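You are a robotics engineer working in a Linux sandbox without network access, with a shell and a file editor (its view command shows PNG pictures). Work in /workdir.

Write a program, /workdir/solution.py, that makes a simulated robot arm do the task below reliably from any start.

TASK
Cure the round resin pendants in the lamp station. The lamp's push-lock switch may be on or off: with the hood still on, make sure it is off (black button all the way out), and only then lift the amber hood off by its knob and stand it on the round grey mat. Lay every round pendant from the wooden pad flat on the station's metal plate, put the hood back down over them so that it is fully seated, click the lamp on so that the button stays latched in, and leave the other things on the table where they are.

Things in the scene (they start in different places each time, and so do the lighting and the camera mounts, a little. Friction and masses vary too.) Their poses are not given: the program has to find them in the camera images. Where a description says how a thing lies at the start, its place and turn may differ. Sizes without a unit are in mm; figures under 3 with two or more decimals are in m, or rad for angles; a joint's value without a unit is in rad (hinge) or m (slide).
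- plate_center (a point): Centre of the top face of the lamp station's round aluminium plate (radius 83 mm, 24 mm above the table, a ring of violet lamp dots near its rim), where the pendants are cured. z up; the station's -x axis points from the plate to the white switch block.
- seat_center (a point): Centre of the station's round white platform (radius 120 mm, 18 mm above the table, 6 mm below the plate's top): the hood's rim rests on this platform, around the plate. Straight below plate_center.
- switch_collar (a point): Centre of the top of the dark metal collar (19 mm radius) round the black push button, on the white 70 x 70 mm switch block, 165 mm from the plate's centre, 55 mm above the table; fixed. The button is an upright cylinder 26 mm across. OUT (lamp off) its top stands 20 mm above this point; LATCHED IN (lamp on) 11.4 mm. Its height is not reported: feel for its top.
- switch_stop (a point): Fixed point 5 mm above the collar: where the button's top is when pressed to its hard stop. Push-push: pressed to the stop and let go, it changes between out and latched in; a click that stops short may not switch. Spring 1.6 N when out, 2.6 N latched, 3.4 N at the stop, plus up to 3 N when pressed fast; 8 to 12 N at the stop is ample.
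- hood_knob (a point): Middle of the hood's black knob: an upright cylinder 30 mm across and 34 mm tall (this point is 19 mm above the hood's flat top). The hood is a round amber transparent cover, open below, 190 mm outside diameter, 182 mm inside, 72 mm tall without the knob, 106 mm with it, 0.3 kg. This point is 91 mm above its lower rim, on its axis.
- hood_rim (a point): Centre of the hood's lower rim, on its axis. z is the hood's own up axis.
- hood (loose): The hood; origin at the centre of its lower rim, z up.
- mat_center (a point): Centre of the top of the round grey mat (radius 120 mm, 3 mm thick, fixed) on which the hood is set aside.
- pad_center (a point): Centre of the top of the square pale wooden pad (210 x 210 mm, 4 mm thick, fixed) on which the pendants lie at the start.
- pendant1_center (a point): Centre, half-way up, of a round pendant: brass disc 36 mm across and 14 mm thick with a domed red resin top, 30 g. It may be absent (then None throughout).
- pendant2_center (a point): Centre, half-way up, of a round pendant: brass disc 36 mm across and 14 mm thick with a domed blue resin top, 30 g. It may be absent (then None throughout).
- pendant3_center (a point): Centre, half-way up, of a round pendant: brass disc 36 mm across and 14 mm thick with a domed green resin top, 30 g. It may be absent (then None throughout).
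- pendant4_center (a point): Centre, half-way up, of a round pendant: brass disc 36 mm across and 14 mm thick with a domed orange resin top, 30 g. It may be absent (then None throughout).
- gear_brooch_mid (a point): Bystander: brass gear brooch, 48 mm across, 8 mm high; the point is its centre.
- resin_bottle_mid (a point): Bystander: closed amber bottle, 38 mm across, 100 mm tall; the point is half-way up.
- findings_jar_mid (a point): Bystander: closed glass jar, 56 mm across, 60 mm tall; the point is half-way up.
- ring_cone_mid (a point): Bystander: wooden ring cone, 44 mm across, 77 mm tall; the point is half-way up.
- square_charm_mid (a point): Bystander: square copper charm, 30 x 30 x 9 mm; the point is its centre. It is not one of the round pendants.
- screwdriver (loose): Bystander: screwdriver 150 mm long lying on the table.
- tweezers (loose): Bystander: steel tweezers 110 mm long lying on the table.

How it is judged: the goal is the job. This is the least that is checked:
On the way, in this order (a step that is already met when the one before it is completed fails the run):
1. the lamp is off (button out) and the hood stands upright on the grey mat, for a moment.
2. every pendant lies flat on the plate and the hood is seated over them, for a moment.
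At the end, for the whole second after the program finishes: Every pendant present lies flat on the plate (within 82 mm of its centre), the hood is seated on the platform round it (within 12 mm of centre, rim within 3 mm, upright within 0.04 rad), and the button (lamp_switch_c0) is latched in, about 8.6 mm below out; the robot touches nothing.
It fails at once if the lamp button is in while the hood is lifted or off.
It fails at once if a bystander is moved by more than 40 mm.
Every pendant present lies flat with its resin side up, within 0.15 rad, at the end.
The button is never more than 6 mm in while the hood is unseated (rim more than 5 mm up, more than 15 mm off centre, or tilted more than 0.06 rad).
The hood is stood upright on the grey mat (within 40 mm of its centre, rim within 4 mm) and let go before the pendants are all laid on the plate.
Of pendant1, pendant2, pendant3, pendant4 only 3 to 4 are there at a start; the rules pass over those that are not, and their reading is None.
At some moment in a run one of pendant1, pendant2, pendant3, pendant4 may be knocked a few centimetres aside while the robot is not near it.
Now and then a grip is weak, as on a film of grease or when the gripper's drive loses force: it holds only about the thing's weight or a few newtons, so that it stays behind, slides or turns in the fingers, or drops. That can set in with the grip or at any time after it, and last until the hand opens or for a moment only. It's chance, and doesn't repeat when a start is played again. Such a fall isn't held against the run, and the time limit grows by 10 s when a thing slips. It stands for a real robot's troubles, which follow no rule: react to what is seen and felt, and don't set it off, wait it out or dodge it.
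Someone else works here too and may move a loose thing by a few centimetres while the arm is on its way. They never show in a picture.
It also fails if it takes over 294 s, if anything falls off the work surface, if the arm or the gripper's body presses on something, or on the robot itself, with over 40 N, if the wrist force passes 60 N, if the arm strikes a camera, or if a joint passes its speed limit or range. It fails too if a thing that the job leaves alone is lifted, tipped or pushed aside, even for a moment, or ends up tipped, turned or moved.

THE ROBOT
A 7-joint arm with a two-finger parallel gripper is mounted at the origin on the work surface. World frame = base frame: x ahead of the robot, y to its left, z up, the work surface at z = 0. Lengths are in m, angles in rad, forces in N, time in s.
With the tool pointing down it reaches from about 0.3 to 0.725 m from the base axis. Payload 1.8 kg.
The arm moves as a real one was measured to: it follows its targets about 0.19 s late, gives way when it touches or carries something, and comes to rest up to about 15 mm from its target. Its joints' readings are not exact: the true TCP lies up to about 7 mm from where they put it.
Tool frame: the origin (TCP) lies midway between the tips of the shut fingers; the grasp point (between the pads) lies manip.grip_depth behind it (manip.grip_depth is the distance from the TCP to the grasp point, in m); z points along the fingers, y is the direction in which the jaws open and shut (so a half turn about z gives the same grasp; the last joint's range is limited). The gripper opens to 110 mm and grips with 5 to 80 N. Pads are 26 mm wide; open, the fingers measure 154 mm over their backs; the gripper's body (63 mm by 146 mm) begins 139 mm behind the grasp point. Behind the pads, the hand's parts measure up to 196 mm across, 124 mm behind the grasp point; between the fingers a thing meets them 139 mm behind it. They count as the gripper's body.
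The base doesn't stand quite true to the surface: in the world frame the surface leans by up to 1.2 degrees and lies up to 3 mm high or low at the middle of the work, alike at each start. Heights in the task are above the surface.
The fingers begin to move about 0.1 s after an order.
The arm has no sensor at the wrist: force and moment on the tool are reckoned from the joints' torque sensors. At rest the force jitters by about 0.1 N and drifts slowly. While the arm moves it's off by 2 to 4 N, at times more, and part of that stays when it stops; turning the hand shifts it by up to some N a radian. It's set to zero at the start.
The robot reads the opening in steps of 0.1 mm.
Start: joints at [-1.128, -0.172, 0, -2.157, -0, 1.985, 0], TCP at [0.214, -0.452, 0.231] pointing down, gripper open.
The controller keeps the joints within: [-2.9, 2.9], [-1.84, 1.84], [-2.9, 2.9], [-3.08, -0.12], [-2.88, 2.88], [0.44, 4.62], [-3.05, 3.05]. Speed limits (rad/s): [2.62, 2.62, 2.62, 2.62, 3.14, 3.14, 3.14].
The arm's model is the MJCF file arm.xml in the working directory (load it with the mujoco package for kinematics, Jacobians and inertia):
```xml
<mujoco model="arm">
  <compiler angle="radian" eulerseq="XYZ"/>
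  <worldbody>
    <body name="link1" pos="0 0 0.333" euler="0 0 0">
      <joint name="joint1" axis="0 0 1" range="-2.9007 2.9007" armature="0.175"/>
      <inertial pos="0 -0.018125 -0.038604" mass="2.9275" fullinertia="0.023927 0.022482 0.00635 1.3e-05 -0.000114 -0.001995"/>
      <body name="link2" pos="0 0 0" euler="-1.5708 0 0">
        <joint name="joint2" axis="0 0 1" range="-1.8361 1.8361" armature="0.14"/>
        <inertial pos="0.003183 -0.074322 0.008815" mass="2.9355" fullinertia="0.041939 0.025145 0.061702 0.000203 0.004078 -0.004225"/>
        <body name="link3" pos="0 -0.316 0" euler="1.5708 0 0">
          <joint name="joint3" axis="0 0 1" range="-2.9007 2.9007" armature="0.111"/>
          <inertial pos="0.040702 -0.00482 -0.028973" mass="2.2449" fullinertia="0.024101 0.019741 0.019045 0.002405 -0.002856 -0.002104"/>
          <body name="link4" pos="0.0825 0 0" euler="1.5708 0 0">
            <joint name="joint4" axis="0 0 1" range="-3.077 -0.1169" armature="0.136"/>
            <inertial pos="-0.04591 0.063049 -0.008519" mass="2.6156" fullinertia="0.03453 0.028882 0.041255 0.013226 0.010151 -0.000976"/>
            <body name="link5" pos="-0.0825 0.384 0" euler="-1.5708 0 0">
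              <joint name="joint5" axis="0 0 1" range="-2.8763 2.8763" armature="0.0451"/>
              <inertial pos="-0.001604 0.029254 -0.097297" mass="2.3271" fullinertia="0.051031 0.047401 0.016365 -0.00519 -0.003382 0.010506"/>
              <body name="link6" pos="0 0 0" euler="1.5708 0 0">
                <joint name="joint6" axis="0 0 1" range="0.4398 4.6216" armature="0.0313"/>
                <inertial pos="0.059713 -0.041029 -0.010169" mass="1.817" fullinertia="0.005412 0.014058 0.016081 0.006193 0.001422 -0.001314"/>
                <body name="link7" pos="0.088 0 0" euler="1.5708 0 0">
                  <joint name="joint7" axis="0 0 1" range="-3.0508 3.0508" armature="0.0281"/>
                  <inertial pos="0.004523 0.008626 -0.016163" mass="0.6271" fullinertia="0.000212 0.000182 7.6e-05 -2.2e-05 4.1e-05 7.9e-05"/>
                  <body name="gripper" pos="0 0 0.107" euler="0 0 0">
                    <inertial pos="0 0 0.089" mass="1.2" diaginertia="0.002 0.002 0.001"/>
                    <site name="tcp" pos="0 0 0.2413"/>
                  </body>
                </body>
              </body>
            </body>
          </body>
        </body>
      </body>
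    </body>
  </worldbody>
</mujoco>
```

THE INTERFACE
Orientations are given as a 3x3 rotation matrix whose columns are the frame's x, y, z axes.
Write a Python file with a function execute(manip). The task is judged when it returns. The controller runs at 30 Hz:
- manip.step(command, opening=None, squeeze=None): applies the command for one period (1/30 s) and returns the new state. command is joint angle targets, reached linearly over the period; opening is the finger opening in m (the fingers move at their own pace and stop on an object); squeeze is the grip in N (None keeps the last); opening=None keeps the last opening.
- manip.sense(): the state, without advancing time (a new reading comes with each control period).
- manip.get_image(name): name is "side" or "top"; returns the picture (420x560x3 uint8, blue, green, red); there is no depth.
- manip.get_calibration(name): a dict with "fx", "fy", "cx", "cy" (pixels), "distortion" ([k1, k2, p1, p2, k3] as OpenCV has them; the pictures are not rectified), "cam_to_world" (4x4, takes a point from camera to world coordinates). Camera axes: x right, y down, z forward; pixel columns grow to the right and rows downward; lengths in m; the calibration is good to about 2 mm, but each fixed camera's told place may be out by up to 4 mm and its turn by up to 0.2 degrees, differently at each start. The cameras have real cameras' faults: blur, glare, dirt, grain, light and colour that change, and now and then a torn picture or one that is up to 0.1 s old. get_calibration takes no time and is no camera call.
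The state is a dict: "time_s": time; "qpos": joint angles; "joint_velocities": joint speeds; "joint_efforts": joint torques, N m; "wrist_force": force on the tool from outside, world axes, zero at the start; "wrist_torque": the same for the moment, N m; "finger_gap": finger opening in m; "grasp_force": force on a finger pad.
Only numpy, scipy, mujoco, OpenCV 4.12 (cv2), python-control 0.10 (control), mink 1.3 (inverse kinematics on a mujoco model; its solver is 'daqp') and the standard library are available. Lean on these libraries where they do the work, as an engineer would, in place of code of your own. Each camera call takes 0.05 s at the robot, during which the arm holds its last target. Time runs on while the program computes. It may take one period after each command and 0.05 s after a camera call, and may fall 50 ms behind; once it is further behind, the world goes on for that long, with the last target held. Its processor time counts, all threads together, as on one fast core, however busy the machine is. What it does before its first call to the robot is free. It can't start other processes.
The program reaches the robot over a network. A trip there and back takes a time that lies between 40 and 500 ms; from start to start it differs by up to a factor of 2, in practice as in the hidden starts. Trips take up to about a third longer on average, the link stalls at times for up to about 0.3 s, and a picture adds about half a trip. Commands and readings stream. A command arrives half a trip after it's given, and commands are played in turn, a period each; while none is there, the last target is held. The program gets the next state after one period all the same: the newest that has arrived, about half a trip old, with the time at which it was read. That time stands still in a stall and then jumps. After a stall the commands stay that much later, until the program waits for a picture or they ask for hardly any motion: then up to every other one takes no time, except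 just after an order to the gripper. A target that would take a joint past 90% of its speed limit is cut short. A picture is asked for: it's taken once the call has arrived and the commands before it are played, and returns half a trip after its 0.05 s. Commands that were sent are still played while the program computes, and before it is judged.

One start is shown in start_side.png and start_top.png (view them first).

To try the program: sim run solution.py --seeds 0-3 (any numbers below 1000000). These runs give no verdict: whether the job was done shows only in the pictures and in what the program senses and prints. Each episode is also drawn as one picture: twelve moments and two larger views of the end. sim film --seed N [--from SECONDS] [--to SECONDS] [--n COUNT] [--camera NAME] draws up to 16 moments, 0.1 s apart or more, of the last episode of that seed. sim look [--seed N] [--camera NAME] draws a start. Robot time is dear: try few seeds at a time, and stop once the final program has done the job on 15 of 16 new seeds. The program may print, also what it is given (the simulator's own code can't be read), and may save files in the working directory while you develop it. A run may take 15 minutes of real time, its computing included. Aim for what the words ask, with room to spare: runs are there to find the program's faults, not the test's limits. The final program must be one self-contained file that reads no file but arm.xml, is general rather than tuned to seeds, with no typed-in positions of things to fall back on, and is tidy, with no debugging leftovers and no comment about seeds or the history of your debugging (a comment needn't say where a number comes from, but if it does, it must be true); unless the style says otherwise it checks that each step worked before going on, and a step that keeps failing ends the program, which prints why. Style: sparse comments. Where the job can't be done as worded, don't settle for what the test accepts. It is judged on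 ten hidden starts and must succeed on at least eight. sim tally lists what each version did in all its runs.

View /workdir/start_side.png

View /workdir/start_top.png

```bash
cd /workdir; ls -la; sim --help; for c in run film look tally; do sim $c --help; done; nproc; python3 -V
```

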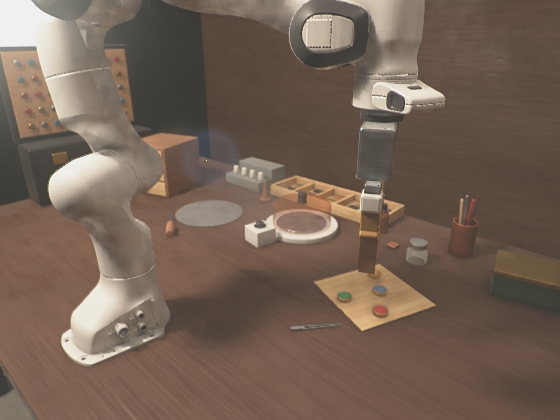

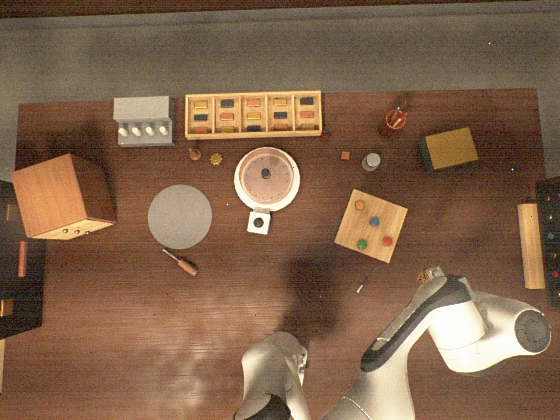

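```text
total 752
drwxr-xr-x  3 agent agent   4096 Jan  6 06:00 .
drwxr-xr-x 23 root  root    4096 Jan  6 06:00 ..
-rw-r--r--  1 agent agent   2518 Jan  1  1970 arm.xml
drwxr-xr-x  2 agent agent   4096 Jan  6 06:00 pics
-rw-r--r--  1 agent agent 291411 Jan  1  1970 start_side.png
-rw-r--r--  1 agent agent 457842 Jan  1  1970 start_top.png
usage: sim [-h] {run,look,film,tally} ...

positional arguments:
  {run,look,film,tally}

options:
  -h, --help            show this help message and exit
usage: sim run [-h] [--seeds SEEDS] [--film] program

positional arguments:
  program

options:
  -h, --help     show this help message and exit
  --seeds SEEDS
  --film
usage: sim film [-h] [--seed SEED] [--from START] [--to STOP] [--n N]
                [--camera CAMERA]

options:
  -h, --help       show this help message and exit
  --seed SEED
  --from START
  --to STOP
  --n N
  --camera CAMERA
usage: sim look [-h] [--seed SEED] [--camera CAMERA]

options:
  -h, --help       show this help message and exit
  --seed SEED
  --camera CAMERA
usage: sim tally [-h] [program]

positional arguments:
  program

options:
  -h, --help  show this help message and exit
4
Python 3.13.15
```

```bash
cd /workdir; for s in 0 1 2 3; do sim look --seed $s; done; ls -la pics; sim tally
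```

```text
picture: /workdir/pics/look_1.png
picture: /workdir/pics/look_2.png
picture: /workdir/pics/look_3.png
picture: /workdir/pics/look_4.png
total 1364
drwxr-xr-x 2 agent agent   4096 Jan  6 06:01 .
drwxr-xr-x 3 agent agent   4096 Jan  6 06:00 ..
-rw-r--r-- 1 agent agent 319304 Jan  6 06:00 look_1.png
-rw-r--r-- 1 agent agent 330510 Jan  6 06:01 look_2.png
-rw-r--r-- 1 agent agent 341337 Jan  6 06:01 look_3.png
-rw-r--r-- 1 agent agent 392369 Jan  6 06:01 look_4.png
no runs yet
```

View /workdir/pics/look_1.png

```bash
cd /workdir; for s in 0 1 2 3; do sim look --seed $s --camera top; done; python3 -c "
import cv2,glob
for f in sorted(glob.glob('pics/*')): print(f,cv2.imread(f).shape)"
```

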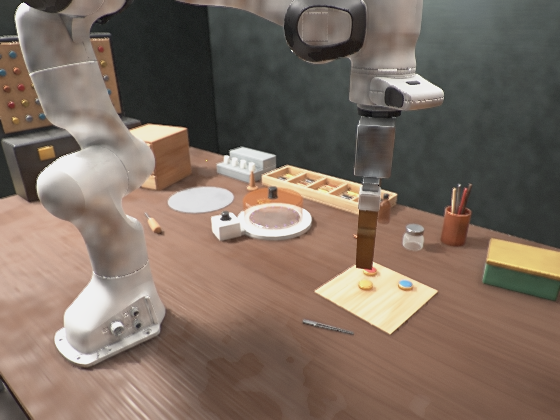

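```text
picture: /workdir/pics/look_5.png
picture: /workdir/pics/look_6.png
picture: /workdir/pics/look_7.png
picture: /workdir/pics/look_8.png
pics/look_1.png (420, 560, 3)
pics/look_2.png (420, 560, 3)
pics/look_3.png (420, 560, 3)
pics/look_4.png (420, 560, 3)
pics/look_5.png (420, 560, 3)
pics/look_6.png (420, 560, 3)
pics/look_7.png (420, 560, 3)
pics/look_8.png (420, 560, 3)
```

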